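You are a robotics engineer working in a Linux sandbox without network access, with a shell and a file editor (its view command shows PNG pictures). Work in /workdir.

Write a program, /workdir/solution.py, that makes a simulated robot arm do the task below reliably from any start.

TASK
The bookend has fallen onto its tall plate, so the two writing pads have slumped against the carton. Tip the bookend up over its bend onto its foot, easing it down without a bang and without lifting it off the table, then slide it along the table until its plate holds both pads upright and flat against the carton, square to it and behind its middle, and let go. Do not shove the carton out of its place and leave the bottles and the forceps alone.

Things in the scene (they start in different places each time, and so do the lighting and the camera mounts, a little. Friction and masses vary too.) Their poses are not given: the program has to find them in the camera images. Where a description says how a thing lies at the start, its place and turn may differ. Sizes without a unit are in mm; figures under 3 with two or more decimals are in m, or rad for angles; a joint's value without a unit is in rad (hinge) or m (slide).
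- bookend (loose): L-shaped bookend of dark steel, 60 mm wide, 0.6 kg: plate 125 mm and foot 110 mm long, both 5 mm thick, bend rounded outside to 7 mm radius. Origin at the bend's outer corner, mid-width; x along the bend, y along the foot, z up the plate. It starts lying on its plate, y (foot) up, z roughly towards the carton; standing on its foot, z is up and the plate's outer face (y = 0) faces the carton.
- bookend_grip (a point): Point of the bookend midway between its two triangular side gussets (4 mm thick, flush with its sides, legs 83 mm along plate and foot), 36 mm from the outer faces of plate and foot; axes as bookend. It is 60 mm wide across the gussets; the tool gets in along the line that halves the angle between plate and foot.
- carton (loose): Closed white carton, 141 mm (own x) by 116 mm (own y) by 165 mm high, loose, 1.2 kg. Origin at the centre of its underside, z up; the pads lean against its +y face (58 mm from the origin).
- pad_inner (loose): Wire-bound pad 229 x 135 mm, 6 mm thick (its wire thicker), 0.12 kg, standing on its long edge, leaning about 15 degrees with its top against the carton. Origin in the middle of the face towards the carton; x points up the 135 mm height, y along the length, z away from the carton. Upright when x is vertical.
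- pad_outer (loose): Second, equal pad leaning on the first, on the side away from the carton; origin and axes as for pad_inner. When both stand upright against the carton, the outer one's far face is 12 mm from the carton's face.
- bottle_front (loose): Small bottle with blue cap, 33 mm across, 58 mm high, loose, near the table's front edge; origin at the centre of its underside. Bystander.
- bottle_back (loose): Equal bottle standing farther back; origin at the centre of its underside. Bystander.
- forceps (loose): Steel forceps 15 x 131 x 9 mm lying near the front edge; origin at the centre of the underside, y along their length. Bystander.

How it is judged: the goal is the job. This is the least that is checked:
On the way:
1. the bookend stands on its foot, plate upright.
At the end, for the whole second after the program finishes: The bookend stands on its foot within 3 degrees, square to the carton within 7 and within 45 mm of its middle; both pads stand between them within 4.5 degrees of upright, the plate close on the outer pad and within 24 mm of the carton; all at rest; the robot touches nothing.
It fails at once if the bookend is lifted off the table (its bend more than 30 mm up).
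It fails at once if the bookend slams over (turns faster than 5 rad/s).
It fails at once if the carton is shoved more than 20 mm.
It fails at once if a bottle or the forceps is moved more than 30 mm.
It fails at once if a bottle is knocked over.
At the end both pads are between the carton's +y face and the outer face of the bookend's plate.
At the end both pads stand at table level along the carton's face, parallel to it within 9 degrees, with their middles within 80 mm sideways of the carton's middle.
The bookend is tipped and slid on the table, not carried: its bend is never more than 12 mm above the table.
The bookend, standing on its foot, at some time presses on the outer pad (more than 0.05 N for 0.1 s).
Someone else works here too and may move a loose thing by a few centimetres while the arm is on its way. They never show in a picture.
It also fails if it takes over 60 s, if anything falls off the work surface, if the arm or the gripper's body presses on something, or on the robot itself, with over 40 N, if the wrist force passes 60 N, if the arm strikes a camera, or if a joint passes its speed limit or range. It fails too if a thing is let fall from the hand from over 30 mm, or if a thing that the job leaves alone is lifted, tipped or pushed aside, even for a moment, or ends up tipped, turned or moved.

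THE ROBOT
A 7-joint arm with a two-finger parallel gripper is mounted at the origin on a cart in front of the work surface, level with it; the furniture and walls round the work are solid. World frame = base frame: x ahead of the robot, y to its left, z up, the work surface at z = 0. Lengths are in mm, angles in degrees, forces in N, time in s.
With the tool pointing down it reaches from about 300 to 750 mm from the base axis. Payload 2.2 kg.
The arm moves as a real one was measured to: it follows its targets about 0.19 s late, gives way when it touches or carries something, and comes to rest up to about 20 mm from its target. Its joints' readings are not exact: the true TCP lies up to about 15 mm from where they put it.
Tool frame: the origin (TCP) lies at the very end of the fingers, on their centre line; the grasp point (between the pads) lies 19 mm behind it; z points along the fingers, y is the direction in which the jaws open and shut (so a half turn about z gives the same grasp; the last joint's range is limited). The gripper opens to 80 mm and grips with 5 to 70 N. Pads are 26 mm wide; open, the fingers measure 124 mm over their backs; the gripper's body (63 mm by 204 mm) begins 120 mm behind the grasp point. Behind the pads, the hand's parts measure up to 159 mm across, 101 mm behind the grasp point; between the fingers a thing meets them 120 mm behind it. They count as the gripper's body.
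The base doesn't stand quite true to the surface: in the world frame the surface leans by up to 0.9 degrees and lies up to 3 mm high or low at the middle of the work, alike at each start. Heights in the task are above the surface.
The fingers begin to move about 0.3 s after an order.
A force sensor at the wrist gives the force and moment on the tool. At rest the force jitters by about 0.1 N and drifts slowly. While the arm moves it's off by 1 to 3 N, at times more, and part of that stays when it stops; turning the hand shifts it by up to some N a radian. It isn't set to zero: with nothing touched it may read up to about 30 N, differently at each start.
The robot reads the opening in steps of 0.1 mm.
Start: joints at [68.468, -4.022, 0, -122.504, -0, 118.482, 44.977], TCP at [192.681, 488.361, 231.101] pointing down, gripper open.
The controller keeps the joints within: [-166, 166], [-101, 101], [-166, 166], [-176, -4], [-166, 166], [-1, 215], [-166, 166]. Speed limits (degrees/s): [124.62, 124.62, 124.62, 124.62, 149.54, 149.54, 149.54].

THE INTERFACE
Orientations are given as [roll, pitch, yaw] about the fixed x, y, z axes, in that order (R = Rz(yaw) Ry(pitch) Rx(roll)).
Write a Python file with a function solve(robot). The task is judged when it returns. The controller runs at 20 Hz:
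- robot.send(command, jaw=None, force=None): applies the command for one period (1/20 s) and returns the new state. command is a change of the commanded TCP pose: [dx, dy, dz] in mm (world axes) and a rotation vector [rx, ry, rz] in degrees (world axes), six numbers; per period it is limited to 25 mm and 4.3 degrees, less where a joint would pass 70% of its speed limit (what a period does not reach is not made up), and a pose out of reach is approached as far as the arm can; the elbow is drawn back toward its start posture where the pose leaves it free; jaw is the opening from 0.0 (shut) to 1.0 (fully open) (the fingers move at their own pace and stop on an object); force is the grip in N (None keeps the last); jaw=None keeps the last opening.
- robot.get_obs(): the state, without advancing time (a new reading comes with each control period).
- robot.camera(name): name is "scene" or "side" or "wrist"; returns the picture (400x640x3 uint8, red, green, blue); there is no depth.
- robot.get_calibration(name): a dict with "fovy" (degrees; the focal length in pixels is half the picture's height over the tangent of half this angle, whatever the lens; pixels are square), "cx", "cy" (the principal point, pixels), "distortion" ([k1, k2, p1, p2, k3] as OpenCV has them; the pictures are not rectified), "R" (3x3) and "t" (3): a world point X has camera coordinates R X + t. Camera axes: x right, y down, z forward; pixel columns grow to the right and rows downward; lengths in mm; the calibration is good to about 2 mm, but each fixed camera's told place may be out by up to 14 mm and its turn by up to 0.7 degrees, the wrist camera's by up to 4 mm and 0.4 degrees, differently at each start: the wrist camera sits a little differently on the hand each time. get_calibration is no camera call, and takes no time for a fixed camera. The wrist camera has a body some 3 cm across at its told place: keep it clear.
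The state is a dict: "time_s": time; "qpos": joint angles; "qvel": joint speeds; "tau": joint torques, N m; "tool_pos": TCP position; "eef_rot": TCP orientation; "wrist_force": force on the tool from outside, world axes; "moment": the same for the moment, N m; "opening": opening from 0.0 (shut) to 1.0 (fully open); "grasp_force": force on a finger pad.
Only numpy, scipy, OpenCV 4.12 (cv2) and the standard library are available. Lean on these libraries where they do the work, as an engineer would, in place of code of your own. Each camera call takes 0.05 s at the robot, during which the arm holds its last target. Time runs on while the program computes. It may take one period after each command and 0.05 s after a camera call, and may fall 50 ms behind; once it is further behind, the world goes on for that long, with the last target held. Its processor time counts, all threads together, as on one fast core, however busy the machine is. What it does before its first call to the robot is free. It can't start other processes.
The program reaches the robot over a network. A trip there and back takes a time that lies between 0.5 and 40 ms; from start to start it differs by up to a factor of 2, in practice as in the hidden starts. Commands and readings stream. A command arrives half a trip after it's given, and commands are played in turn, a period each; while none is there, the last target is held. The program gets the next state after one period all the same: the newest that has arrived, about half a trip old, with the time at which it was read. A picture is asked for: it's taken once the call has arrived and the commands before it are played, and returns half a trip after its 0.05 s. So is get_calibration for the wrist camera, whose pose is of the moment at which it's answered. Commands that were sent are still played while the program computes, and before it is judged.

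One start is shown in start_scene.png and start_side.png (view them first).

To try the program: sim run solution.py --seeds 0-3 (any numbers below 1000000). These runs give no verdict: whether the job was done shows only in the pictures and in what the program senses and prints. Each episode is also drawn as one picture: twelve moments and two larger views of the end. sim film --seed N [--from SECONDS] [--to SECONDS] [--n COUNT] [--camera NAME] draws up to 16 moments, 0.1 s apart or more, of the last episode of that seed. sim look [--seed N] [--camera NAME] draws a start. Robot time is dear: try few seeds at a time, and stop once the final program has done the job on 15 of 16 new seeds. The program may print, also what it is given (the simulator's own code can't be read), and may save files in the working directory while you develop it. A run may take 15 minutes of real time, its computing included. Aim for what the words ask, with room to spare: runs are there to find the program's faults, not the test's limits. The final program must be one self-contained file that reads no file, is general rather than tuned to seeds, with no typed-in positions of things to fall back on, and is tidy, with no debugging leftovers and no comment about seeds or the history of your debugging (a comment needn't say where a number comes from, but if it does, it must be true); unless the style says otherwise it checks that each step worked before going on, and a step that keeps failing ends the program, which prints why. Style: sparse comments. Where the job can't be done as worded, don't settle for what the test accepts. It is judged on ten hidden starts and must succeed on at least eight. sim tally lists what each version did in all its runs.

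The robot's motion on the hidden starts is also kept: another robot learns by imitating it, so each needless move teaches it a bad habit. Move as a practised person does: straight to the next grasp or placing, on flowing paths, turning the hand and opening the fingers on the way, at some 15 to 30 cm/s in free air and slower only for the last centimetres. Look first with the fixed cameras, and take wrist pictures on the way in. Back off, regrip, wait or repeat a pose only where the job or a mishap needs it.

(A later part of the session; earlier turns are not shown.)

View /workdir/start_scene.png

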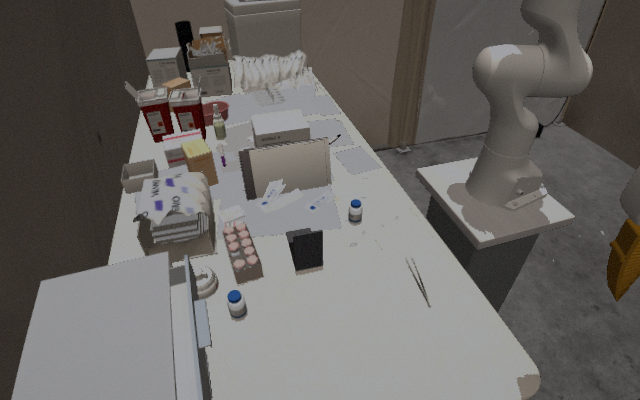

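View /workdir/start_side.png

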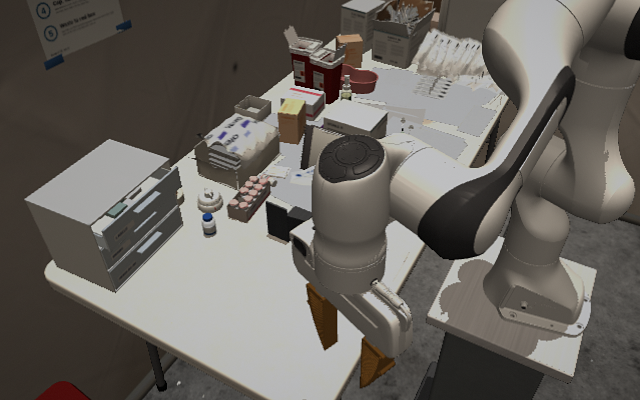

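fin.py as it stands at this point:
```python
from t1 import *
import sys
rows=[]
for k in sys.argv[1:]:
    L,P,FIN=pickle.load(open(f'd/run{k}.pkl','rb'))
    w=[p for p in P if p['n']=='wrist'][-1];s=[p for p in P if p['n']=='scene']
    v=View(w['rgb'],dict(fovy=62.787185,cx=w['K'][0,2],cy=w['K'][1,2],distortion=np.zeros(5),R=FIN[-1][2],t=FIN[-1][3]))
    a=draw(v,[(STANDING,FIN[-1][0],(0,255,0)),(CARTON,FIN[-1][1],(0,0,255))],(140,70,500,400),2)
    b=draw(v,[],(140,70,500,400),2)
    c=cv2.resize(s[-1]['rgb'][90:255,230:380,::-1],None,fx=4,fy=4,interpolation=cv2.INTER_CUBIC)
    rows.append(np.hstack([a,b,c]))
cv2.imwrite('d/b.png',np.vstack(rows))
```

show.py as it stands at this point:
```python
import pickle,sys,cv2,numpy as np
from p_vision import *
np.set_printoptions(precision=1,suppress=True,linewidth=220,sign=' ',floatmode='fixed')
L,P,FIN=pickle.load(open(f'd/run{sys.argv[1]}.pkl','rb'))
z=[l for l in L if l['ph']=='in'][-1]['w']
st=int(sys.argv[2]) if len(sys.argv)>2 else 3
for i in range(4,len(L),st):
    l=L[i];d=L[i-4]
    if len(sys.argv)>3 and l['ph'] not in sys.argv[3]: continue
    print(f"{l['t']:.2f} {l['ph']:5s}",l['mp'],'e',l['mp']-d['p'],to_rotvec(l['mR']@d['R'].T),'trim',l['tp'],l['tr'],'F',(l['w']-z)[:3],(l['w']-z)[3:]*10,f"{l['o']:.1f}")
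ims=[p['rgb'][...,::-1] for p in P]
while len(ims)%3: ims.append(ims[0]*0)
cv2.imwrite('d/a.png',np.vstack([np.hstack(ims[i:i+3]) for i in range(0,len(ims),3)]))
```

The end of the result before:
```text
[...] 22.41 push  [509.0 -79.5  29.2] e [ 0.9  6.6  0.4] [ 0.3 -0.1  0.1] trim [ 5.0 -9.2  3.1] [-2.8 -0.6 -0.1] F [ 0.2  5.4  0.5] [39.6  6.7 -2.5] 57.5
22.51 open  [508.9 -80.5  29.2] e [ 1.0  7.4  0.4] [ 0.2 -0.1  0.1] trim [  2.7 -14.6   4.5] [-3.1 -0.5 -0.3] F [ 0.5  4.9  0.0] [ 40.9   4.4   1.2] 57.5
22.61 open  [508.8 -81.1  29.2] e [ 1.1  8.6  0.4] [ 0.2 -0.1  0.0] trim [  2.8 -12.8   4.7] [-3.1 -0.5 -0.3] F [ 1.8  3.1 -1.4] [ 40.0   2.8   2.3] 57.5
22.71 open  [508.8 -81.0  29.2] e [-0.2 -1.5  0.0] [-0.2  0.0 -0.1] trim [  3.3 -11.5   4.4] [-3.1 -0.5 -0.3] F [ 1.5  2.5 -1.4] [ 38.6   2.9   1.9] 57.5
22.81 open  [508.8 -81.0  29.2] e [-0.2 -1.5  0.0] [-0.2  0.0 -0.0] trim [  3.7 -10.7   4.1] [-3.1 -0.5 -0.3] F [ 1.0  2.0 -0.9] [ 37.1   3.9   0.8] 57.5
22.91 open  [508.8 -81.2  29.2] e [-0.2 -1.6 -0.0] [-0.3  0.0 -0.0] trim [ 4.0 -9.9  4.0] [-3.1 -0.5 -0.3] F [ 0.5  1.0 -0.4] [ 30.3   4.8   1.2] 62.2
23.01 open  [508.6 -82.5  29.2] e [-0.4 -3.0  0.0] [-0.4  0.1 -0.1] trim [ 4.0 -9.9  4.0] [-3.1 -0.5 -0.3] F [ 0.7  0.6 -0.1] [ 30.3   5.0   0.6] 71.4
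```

View /workdir/d/a.png

```bash
cd /workdir && python3 fin.py 49306; python3 show.py 49306 2 slide,goal,out | head -70; ls d/*.pkl | wc -l; cat t1.py
```

View /workdir/d/b.png

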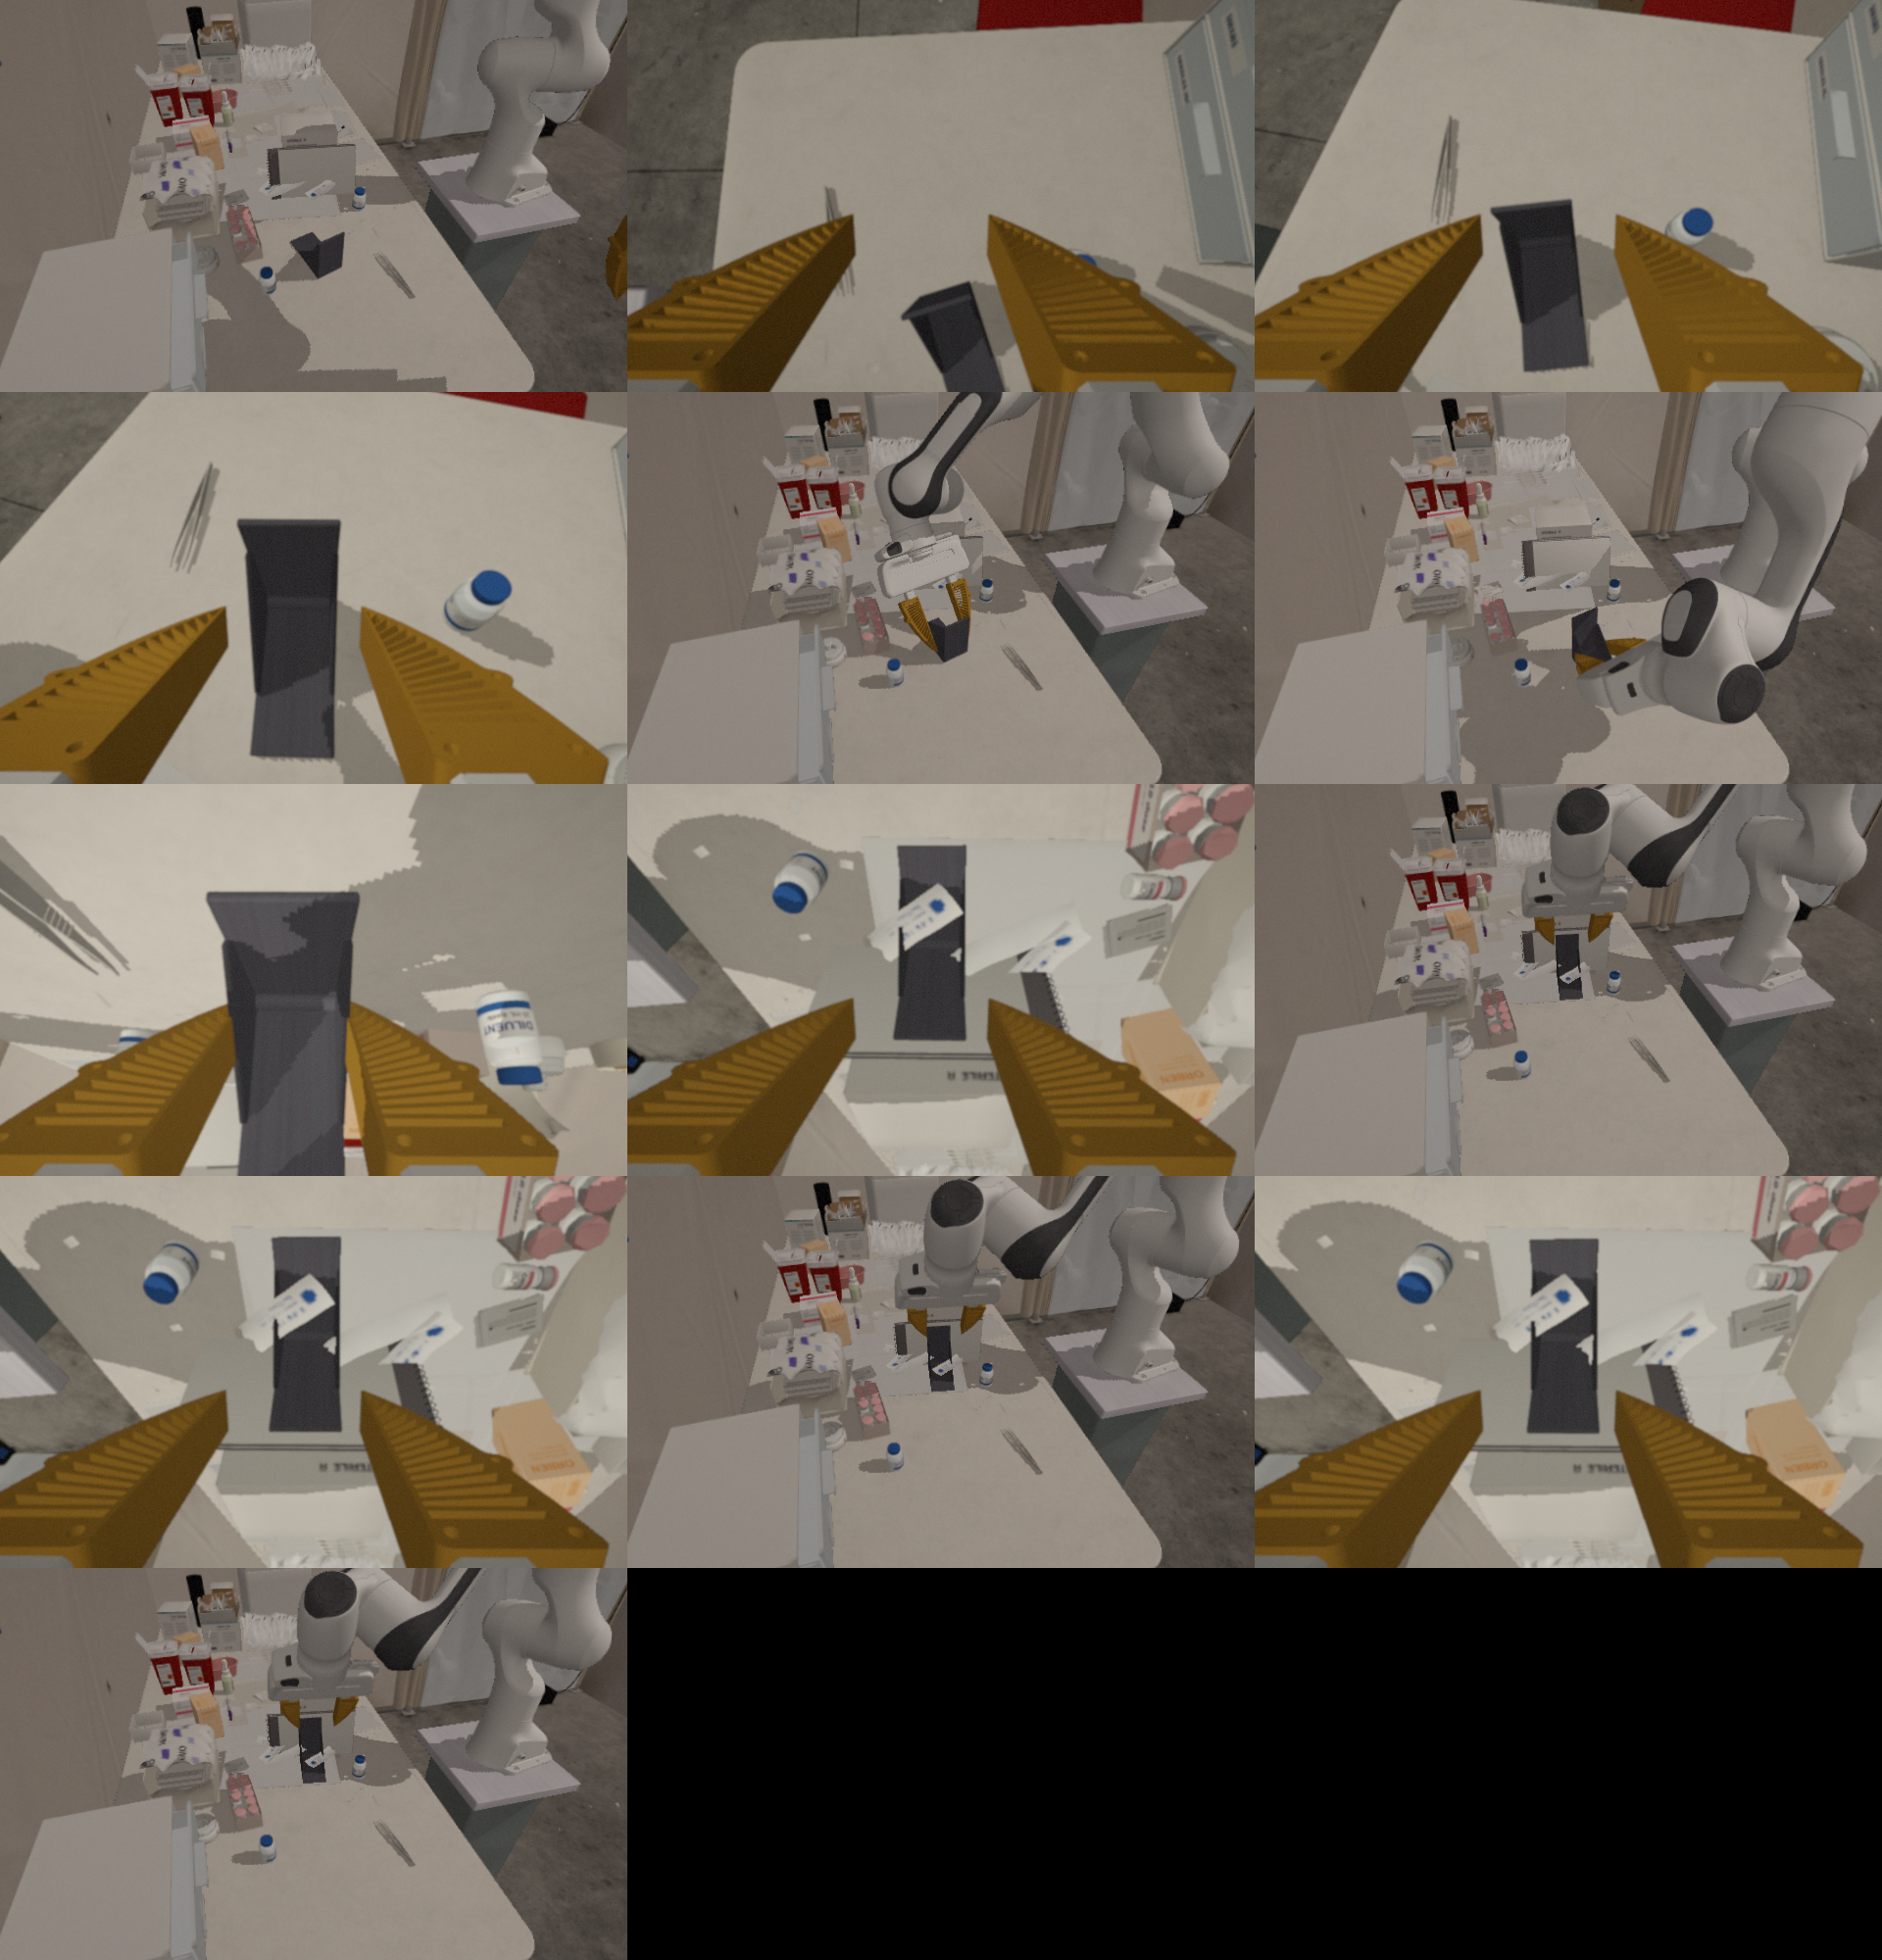

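```text
8.18 goal  [ 517.1  179.2   29.3] e [ 2.2 -1.4  3.6] [-0.7 -0.3 -0.5] trim [11.9 -3.5  2.6] [-2.4 -1.7  0.0] F [-1.5 -0.3  4.6] [22.6 10.2 -2.4] 57.5
8.34 slide [ 518.5  180.0   29.4] e [ 3.8 -0.8  3.8] [-0.3 -0.3 -0.5] trim [11.2 -3.2  3.2] [-2.3 -1.7  0.1] F [-0.8 -0.2  2.7] [27.1 11.3 -1.4] 57.5
8.44 slide [ 518.6  180.0   29.4] e [ 3.8 -0.9  3.8] [-0.3 -0.3 -0.5] trim [10.2 -3.0  3.4] [-2.3 -1.6  0.2] F [-0.7  0.0  2.3] [29.0 11.9 -1.2] 57.5
8.54 slide [ 518.7  179.8   29.5] e [ 4.0 -0.0  3.9] [-0.3 -0.3 -0.5] trim [ 9.3 -2.8  3.6] [-2.2 -1.6  0.3] F [-0.7  1.2  1.1] [ 33.6  12.2   0.3] 57.5
8.64 slide [ 518.9  178.3   29.5] e [ 4.5  3.4  3.9] [-0.4 -0.3 -0.5] trim [ 8.3 -3.0  3.5] [-2.1 -1.5  0.4] F [-0.1  3.0  1.8] [ 34.7  10.7   1.9] 57.5
8.74 slide [ 519.6  172.2   29.5] e [ 5.7  6.3  3.9] [-0.6 -0.5 -0.5] trim [ 7.2 -4.0  3.4] [-2.1 -1.4  0.5] F [-0.6  3.6  2.8] [ 33.6  10.0   2.0] 57.5
8.84 slide [ 521.0  160.0   29.6] e [ 7.5  6.9  4.0] [-1.1 -0.8 -0.2] trim [ 5.7 -5.6  3.6] [-1.9 -1.3  0.6] F [-1.7  2.6  1.7] [ 35.5  10.5   2.0] 57.5
8.94 slide [ 522.2  141.8   29.8] e [ 8.7  5.5  4.2] [-1.7 -1.0  0.5] trim [ 3.9 -7.1  3.7] [-1.7 -1.2  0.6] F [ 0.5  2.1  2.5] [ 34.2  11.5   1.5] 57.5
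9.04 slide [ 522.1  120.4   29.6] e [ 8.3  2.8  4.0] [-1.8 -1.0  1.2] trim [ 1.8 -8.3  3.8] [-1.4 -1.0  0.4] F [ 0.6  0.3  2.7] [ 31.5  10.7   0.5] 57.5
9.14 slide [ 522.1   98.6   29.5] e [ 7.8 -0.2  3.9] [-1.3 -0.9  1.6] trim [-0.1 -8.8  4.1] [-1.1 -0.8  0.2] F [-0.2  2.8  3.7] [ 27.6  10.8   1.5] 57.5
9.24 slide [ 520.8   76.3   29.4] e [ 6.0 -3.6  3.8] [-0.8 -0.9  1.7] trim [-1.9 -8.5  4.5] [-0.8 -0.6 -0.1] F [-0.7  1.5  3.1] [ 27.6   9.7   1.3] 57.5
9.34 slide [ 518.3   55.0   29.3] e [ 3.1 -6.0  3.7] [-0.5 -0.8  1.7] trim [-3.2 -7.5  4.9] [-0.7 -0.5 -0.4] F [-0.1  1.8  2.8] [ 27.4   6.9   0.9] 57.5
9.44 slide [ 516.4   36.7   29.3] e [ 1.2 -6.0  3.7] [-0.2 -0.8  1.5] trim [-3.8 -6.0  5.1] [-0.6 -0.3 -0.7] F [ 0.1  1.5  2.6] [ 27.6   6.4   0.5] 57.5
9.54 slide [ 515.4   21.9   29.4] e [ 0.7 -4.7  3.7] [-0.0 -0.8  1.1] trim [-4.0 -4.6  5.3] [-0.6 -0.1 -1.0] F [ 0.8  0.8  1.5] [ 28.1   6.8   0.3] 57.5
9.64 slide [ 515.3   10.4   29.5] e [ 1.4 -2.1  3.8] [ 0.0 -0.9  0.4] trim [-4.2 -3.6  5.2] [-0.6  0.0 -1.2] F [ 0.4  0.5 -0.8] [ 32.1   6.0   0.6] 57.5
9.74 slide [ 514.5    0.8   29.5] e [ 1.7  0.8  3.9] [-0.1 -0.8 -0.5] trim [-4.6 -3.3  4.8] [-0.6  0.2 -1.2] F [ 0.8  1.2  1.3] [ 31.4   3.6   1.0] 57.5
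9.84 slide [512.9  -7.8  29.6] e [ 1.1  3.3  4.0] [-0.3 -0.7 -1.3] trim [-5.0 -3.7  4.7] [-0.6  0.4 -1.1] F [ 0.4  1.4  1.9] [ 30.7   1.8   1.5] 57.5
9.94 slide [510.9 -15.6  29.6] e [ 0.2  5.1  4.0] [-0.3 -0.6 -1.9] trim [-5.2 -4.6  4.8] [-0.5  0.5 -0.8] F [ 1.1  1.6  1.3] [ 30.4   1.7   1.0] 57.5
12.04 out   [501.7 -81.6  28.8] e [-0.9 -1.5 -1.1] [ 0.2  0.2  0.2] trim [-2.9 -6.6  4.5] [-0.4  0.7  0.9] F [ 0.1  0.3 -0.3] [ 29.9   4.7   0.7] 78.7
12.14 out   [501.6 -81.5  28.4] e [-1.0 -1.4 -1.4] [ 0.3  0.2  0.2] trim [-2.7 -6.2  4.8] [-0.4  0.6  0.9] F [ 0.3  0.4 -0.6] [ 29.8   4.6   0.7] 79.9
12.24 out   [501.9 -80.3  28.6] e [-0.8 -0.7 -1.6] [ 0.4  0.2  0.2] trim [-2.4 -5.9  5.2] [-0.5  0.6  0.9] F [-0.5 -0.6 -0.3] [ 30.0   4.7   0.5] 80.0
12.34 out   [503.4 -77.6  30.5] e [ 0.5 -0.7 -2.0] [ 0.1  0.0  0.4] trim [-2.3 -5.8  5.6] [-0.6  0.6  0.8] F [-0.0  0.4 -0.9] [ 30.2   4.8   0.7] 80.0
12.44 out   [506.7 -73.5  35.0] e [ 3.2 -1.4 -2.0] [-0.4 -0.1  0.7] trim [-2.5 -5.6  6.1] [-0.6  0.6  0.7] F [ 0.6  0.4 -1.1] [ 30.2   4.8   0.6] 80.0
12.54 out   [510.2 -68.2  42.2] e [ 6.0 -2.2 -1.6] [-0.9 -0.3  1.0] trim [-3.5 -5.2  6.5] [-0.4  0.6  0.6] F [ 0.2  0.3 -0.7] [ 29.6   4.6   1.0] 80.0
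12.64 out   [512.2 -61.5  51.5] e [ 7.3 -2.0 -1.6] [-1.1 -0.4  0.9] trim [-5.0 -4.7  6.9] [-0.2  0.7  0.4] F [ 0.5  1.6 -0.1] [ 29.4   4.7   1.1] 80.0
12.74 out   [512.7 -54.8  63.6] e [ 7.1 -1.6 -1.2] [-1.1 -0.4  0.7] trim [-6.8 -4.2  7.3] [-0.0  0.8  0.2] F [ 0.5  1.4 -1.0] [ 28.8   4.7   1.1] 80.0
12.84 out   [512.3 -48.8  78.3] e [ 6.0 -1.1 -0.2] [-1.0 -0.3  0.4] trim [-8.4 -3.8  7.5] [ 0.2  0.8  0.1] F [ 0.1  1.5 -1.6] [ 28.1   4.4   1.0] 80.0
12.94 out   [511.5 -44.3  94.9] e [ 4.7 -1.0  1.0] [-0.9 -0.2  0.1] trim [-9.8 -3.6  7.5] [ 0.4  0.9 -0.0] F [ 0.5  1.5  0.5] [ 27.2   4.4   1.1] 80.0
13.04 out   [510.5 -41.4 112.2] e [ 3.3 -1.2  2.3] [-0.7 -0.1 -0.1] trim [-10.8  -3.3   7.1] [ 0.6  0.9 -0.0] F [-0.0  0.7 -0.0] [ 26.4   4.3   1.0] 80.0
13.14 out   [509.3 -40.0 128.9] e [ 1.9 -1.7  3.2] [-0.4 -0.1 -0.3] trim [-11.5  -3.0   6.5] [ 0.7  0.9  0.0] F [ 0.9 -0.4  1.1] [ 25.3   4.3   0.9] 80.0
13.24 out   [508.0 -39.4 143.3] e [ 0.4 -2.1  3.7] [-0.2 -0.0 -0.3] trim [-11.9  -2.6   5.7] [ 0.8  1.0  0.1] F [ 0.4 -1.3 -0.8] [ 24.4   4.3   1.1] 80.0
13.34 out   [506.6 -39.1 154.1] e [-1.0 -2.1  3.8] [ 0.1 -0.1 -0.3] trim [-11.9  -2.1   4.8] [ 0.8  1.0  0.1] F [ 0.4  0.6  0.6] [ 23.7   4.3   1.0] 80.0
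13.44 out   [505.4 -38.6 160.1] e [-2.3 -1.7  3.8] [ 0.3 -0.1 -0.2] trim [-11.6  -1.6   3.9] [ 0.8  1.0  0.2] F [ 0.3  0.5  0.5] [ 23.4   4.5   0.9] 80.0
13.68 out   [502.4 -36.5 159.5] e [-5.3  0.4  2.4] [ 0.5  0.1  0.1] trim [-10.7  -1.4   3.1] [ 0.7  1.0  0.2] F [ 0.4  1.0 -0.4] [ 24.2   4.3   1.0] 80.0
13.78 out   [501.6 -35.9 158.7] e [-6.1  1.0  1.7] [ 0.5  0.3  0.1] trim [-9.4 -1.5  2.6] [ 0.6  0.9  0.2] F [ 0.3  0.5 -0.3] [ 24.2   4.3   1.0] 80.0
13.88 out   [501.4 -35.7 158.4] e [-6.2  1.2  1.8] [ 0.6  0.3  0.2] trim [-7.9 -1.7  2.2] [ 0.5  0.9  0.2] F [ 0.1  0.1  0.2] [ 23.8   4.2   1.0] 80.0
13.97 out   [500.8 -35.6 156.7] e [-6.8  1.3  3.3] [ 0.9  0.4  0.2] trim [-6.4 -2.0  1.7] [ 0.4  0.8  0.1] F [-0.6 -0.3  0.7] [ 23.6   4.2   1.0] 80.0
14.07 out   [499.1 -35.4 151.9] e [-8.5  1.6  4.4] [ 1.3  0.9  0.2] trim [-4.7 -2.4  0.8] [ 0.2  0.7  0.1] F [ 0.9 -0.2  0.6] [ 23.7   4.0   1.1] 80.0
14.18 out   [497.1 -35.7 144.0] e [-10.6   1.6   4.8] [ 1.5  1.4  0.1] trim [-2.6 -2.8 -0.2] [-0.1  0.5  0.1] F [ 0.0  0.4 -0.5] [ 24.1   4.3   0.8] 80.0
14.28 out   [496.7 -36.7 133.4] e [-10.9   1.3   4.1] [ 1.4  1.5  0.1] trim [-0.4 -3.1 -1.2] [-0.4  0.2  0.0] F [-0.2  0.8 -0.0] [ 24.6   4.0   0.9] 80.0
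14.38 out   [497.0 -38.3 120.7] e [-10.4   0.7   2.3] [ 1.2  1.4  0.1] trim [ 1.8 -3.3 -2.0] [-0.7 -0.1  0.0] F [-0.3  0.8 -0.4] [ 25.3   4.1   0.9] 80.0
14.47 out   [497.9 -40.7 107.5] e [-9.2 -0.0  0.7] [ 1.0  1.2  0.0] trim [ 4.2 -3.4 -2.4] [-0.9 -0.3  0.0] F [ 0.2  0.5  0.4] [ 26.1   4.1   0.9] 80.0
14.57 out   [499.4 -43.8  95.0] e [-7.5 -0.8 -0.2] [ 0.8  1.1 -0.1] trim [ 6.3 -3.4 -2.5] [-1.1 -0.6  0.0] F [ 0.9  0.1  0.1] [ 26.6   4.1   0.8] 80.0
14.68 out   [501.0 -47.5  83.4] e [-5.6 -1.6 -0.6] [ 0.7  0.9 -0.2] trim [ 8.0 -3.1 -2.4] [-1.2 -0.8  0.0] F [ 0.0  0.4 -0.6] [ 27.2   4.1   0.9] 80.0
14.78 out   [502.4 -51.2  72.8] e [-3.7 -1.6 -0.6] [ 0.6  0.6 -0.3] trim [ 9.2 -2.7 -2.3] [-1.4 -0.9  0.1] F [-1.4 -0.4  0.2] [ 27.4   4.0   1.0] 80.0
14.88 out   [503.5 -54.1  62.8] e [-2.1 -0.4 -0.9] [ 0.6  0.4 -0.2] trim [10.0 -2.4 -2.1] [-1.5 -1.0  0.1] F [ 0.1  0.9 -0.1] [ 27.9   4.2   0.9] 80.0
14.97 out   [504.3 -56.7  53.4] e [-0.8  1.5 -1.7] [ 0.7  0.2 -0.1] trim [10.4 -2.4 -1.9] [-1.6 -1.1  0.2] F [ 0.4  0.6  0.1] [ 28.5   4.3   0.9] 80.0
15.07 out   [504.6 -59.7  44.9] e [ 0.1  3.3 -2.9] [ 0.8  0.0 -0.0] trim [10.6 -2.9 -1.4] [-1.7 -1.1  0.2] F [ 0.9  0.8  0.2] [ 29.2   4.4   0.8] 80.0
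15.18 out   [504.7 -63.9  38.0] e [ 0.7  3.7 -3.9] [ 0.8 -0.1  0.0] trim [10.5 -3.7 -0.6] [-1.9 -1.1  0.2] F [ 0.5  0.1 -1.7] [ 29.4   4.5   0.8] 80.0
15.28 out   [504.8 -69.0  32.8] e [ 1.3  2.9 -4.3] [ 0.9 -0.2  0.1] trim [10.3 -4.6  0.3] [-2.1 -1.1  0.2] F [ 0.5  0.1 -1.4] [ 29.6   4.6   0.8] 80.0
15.38 out   [505.0 -73.8  29.2] e [ 1.9  1.8 -4.4] [ 0.9 -0.3  0.1] trim [10.0 -5.2  1.4] [-2.2 -1.1  0.2] F [ 0.3 -0.1 -0.7] [ 29.5   4.7   0.8] 80.0
15.47 out   [505.1 -77.4  27.2] e [ 2.3  0.9 -4.0] [ 0.9 -0.3  0.1] trim [ 9.5 -5.6  2.4] [-2.4 -1.0  0.2] F [-0.1  0.7 -0.5] [ 29.8   4.6   0.8] 80.0
15.57 out   [505.0 -79.3  26.7] e [ 2.4  0.6 -3.3] [ 0.7 -0.3  0.0] trim [ 8.9 -5.8  3.3] [-2.6 -1.0  0.2] F [-0.2  0.9 -0.8] [ 29.7   4.5   0.7] 80.0
15.68 out   [504.9 -79.6  27.4] e [ 2.3  0.4 -2.5] [ 0.5 -0.3  0.0] trim [ 8.6 -5.9  3.7] [-2.7 -0.9  0.2] F [ 0.2  0.7 -0.6] [ 29.9   4.6   0.8] 80.0
15.78 out   [505.0 -79.2  28.4] e [ 2.4  0.8 -1.5] [ 0.3 -0.3  0.1] trim [ 8.6 -5.9  3.7] [-2.7 -0.9  0.2] F [ 0.0  0.2 -0.4] [ 29.9   4.8   0.7] 80.0
15.88 out   [505.5 -78.7  28.8] e [ 2.9  1.4 -1.1] [ 0.2 -0.3  0.1] trim [ 8.6 -5.9  3.7] [-2.7 -0.9  0.2] F [ 0.3  0.6 -0.4] [ 30.0   4.7   0.9] 80.0
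15.97 out   [505.7 -78.6  29.0] e [ 3.1  1.4 -0.9] [ 0.2 -0.3  0.2] trim [ 8.6 -5.9  3.7] [-2.7 -0.9  0.2] F [ 0.3  0.4 -0.5] [ 29.9   4.6   0.8] 78.8
16.07 out   [505.8 -78.9  29.0] e [ 3.2  1.2 -0.9] [ 0.1 -0.3  0.2] trim [ 8.6 -5.9  3.7] [-2.7 -0.9  0.2] F [ 0.3  0.4 -0.4] [ 29.9   4.6   0.8] 70.8
16.18 out   [505.6 -79.2  29.1] e [ 3.0  0.8 -0.8] [ 0.0 -0.3  0.1] trim [ 8.6 -5.9  3.7] [-2.7 -0.9  0.2] F [-0.2  0.5 -0.3] [30.5  5.4 -0.3] 61.1
16.27 out   [505.8 -79.2  29.1] e [ 3.2  0.8 -0.8] [-0.0 -0.3  0.1] trim [ 8.6 -5.9  3.7] [-2.7 -0.9  0.2] F [-0.4  0.5 -0.1] [30.0  4.9 -0.1] 57.5
17.57 out   [505.0 -84.4  29.4] e [-0.7 -4.7  0.1] [-0.4  0.1 -0.3] trim [  4.7 -11.1   4.9] [-3.2 -0.5 -0.1] F [ 0.4  0.2 -0.5] [ 30.1   4.7   0.8] 78.7
17.68 out   [505.0 -84.7  29.3] e [-0.8 -5.0  0.1] [-0.5  0.1 -0.3] trim [  4.9 -10.0   4.8] [-3.1 -0.5 -0.0] F [ 0.2  0.1 -0.7] [ 30.2   4.6   0.6] 79.9
17.77 out   [505.9 -83.4  29.7] e [ 0.1 -4.1  0.1] [-0.5  0.0 -0.2] trim [ 5.1 -8.8  4.8] [-3.0 -0.5  0.0] F [ 0.6  0.3 -0.6] [ 30.1   4.9   0.6] 80.0
17.88 out   [508.5 -80.9  30.8] e [ 2.4 -4.3 -1.1] [-1.1 -0.2  0.1] trim [ 4.9 -7.9  4.8] [-2.9 -0.5  0.0] F [ 0.3  0.0 -0.9] [ 30.5   4.8   0.7] 80.0
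17.98 out   [511.5 -77.4  33.8] e [ 5.0 -5.7 -2.5] [-2.1 -0.5  0.2] trim [ 4.2 -6.8  5.2] [-2.6 -0.5  0.0] F [ 1.0  0.2 -1.3] [ 30.5   4.6   1.0] 80.0
18.07 out   [514.0 -71.7  39.6] e [ 6.8 -6.1 -3.5] [-2.8 -0.8  0.1] trim [ 2.9 -5.3  5.9] [-2.2 -0.4 -0.0] F [ 0.1 -0.2 -1.4] [ 30.5   5.0   0.6] 80.0
18.18 out   [517.2 -63.5  49.3] e [ 9.5 -4.5 -3.1] [-3.0 -1.0 -0.1] trim [ 1.1 -4.0  6.7] [-1.8 -0.2 -0.0] F [ 1.2 -0.2  0.8] [ 30.0   4.6   1.0] 80.0
18.27 out   [519.6 -54.5  62.6] e [11.4 -1.6 -1.5] [-2.9 -1.1 -0.1] trim [-1.0 -3.1  7.3] [-1.5 -0.1 -0.0] F [ 0.0 -0.2 -0.1] [ 29.4   4.4   1.3] 80.0
18.38 out   [520.0 -46.5  78.3] e [ 11.5   0.9   0.3] [-2.7 -1.1 -0.1] trim [-3.4 -3.0  7.5] [-1.1  0.0 -0.0] F [ 0.3  2.4 -1.4] [ 28.8   4.5   1.1] 80.0
18.48 out   [518.7 -41.4  95.1] e [ 10.1   1.8   1.6] [-2.4 -1.0 -0.2] trim [-5.8 -3.2  7.4] [-0.7  0.2  0.0] F [-0.1  1.0 -0.4] [ 27.8   4.5   1.0] 80.0
34
from p_vision import *
import pickle,glob,time
np.set_printoptions(precision=1,suppress=True,linewidth=200)
def draw(v,items,box=(190,90,430,330),s=2):
    im=cv2.resize(v.rgb[box[1]:box[3],box[0]:box[2],::-1],None,fx=s,fy=s,interpolation=cv2.INTER_CUBIC)
    for m,p,c in items:
        P,N,_=m.edges(v,p)
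        for u in v.project(place(P,p)):
            u=(u-box[:2]+.5)*s-.5
            cv2.circle(im,tuple((u*16).astype(int)),12,c,-1,cv2.LINE_AA,4)
    return im
if __name__=='__main__':
  ims=[]
  for f in sorted(glob.glob('d/cap*.pkl')):
    d=pickle.load(open(f,'rb'));t0=time.time()
    v=View(*d['scene']);t1=time.time();b,bs=find_bookend(v);t2=time.time()
    c,cs=find_carton(v,np.r_[b[0],b[1]-400,0],175,24);t3=time.time()
    print(b,round(bs,2),c,round(cs,2),np.array(find_bottles(v)).round().tolist(),np.diff([t0,t1,t2,t3])*1000)
    ims.append(draw(v,[(LYING,b,(0,255,0)),(CARTON,c,(0,0,255))]))
  cv2.imwrite('d/a.png',np.vstack([np.hstack(ims[i:i+4]) for i in range(2,18,4)]))
```

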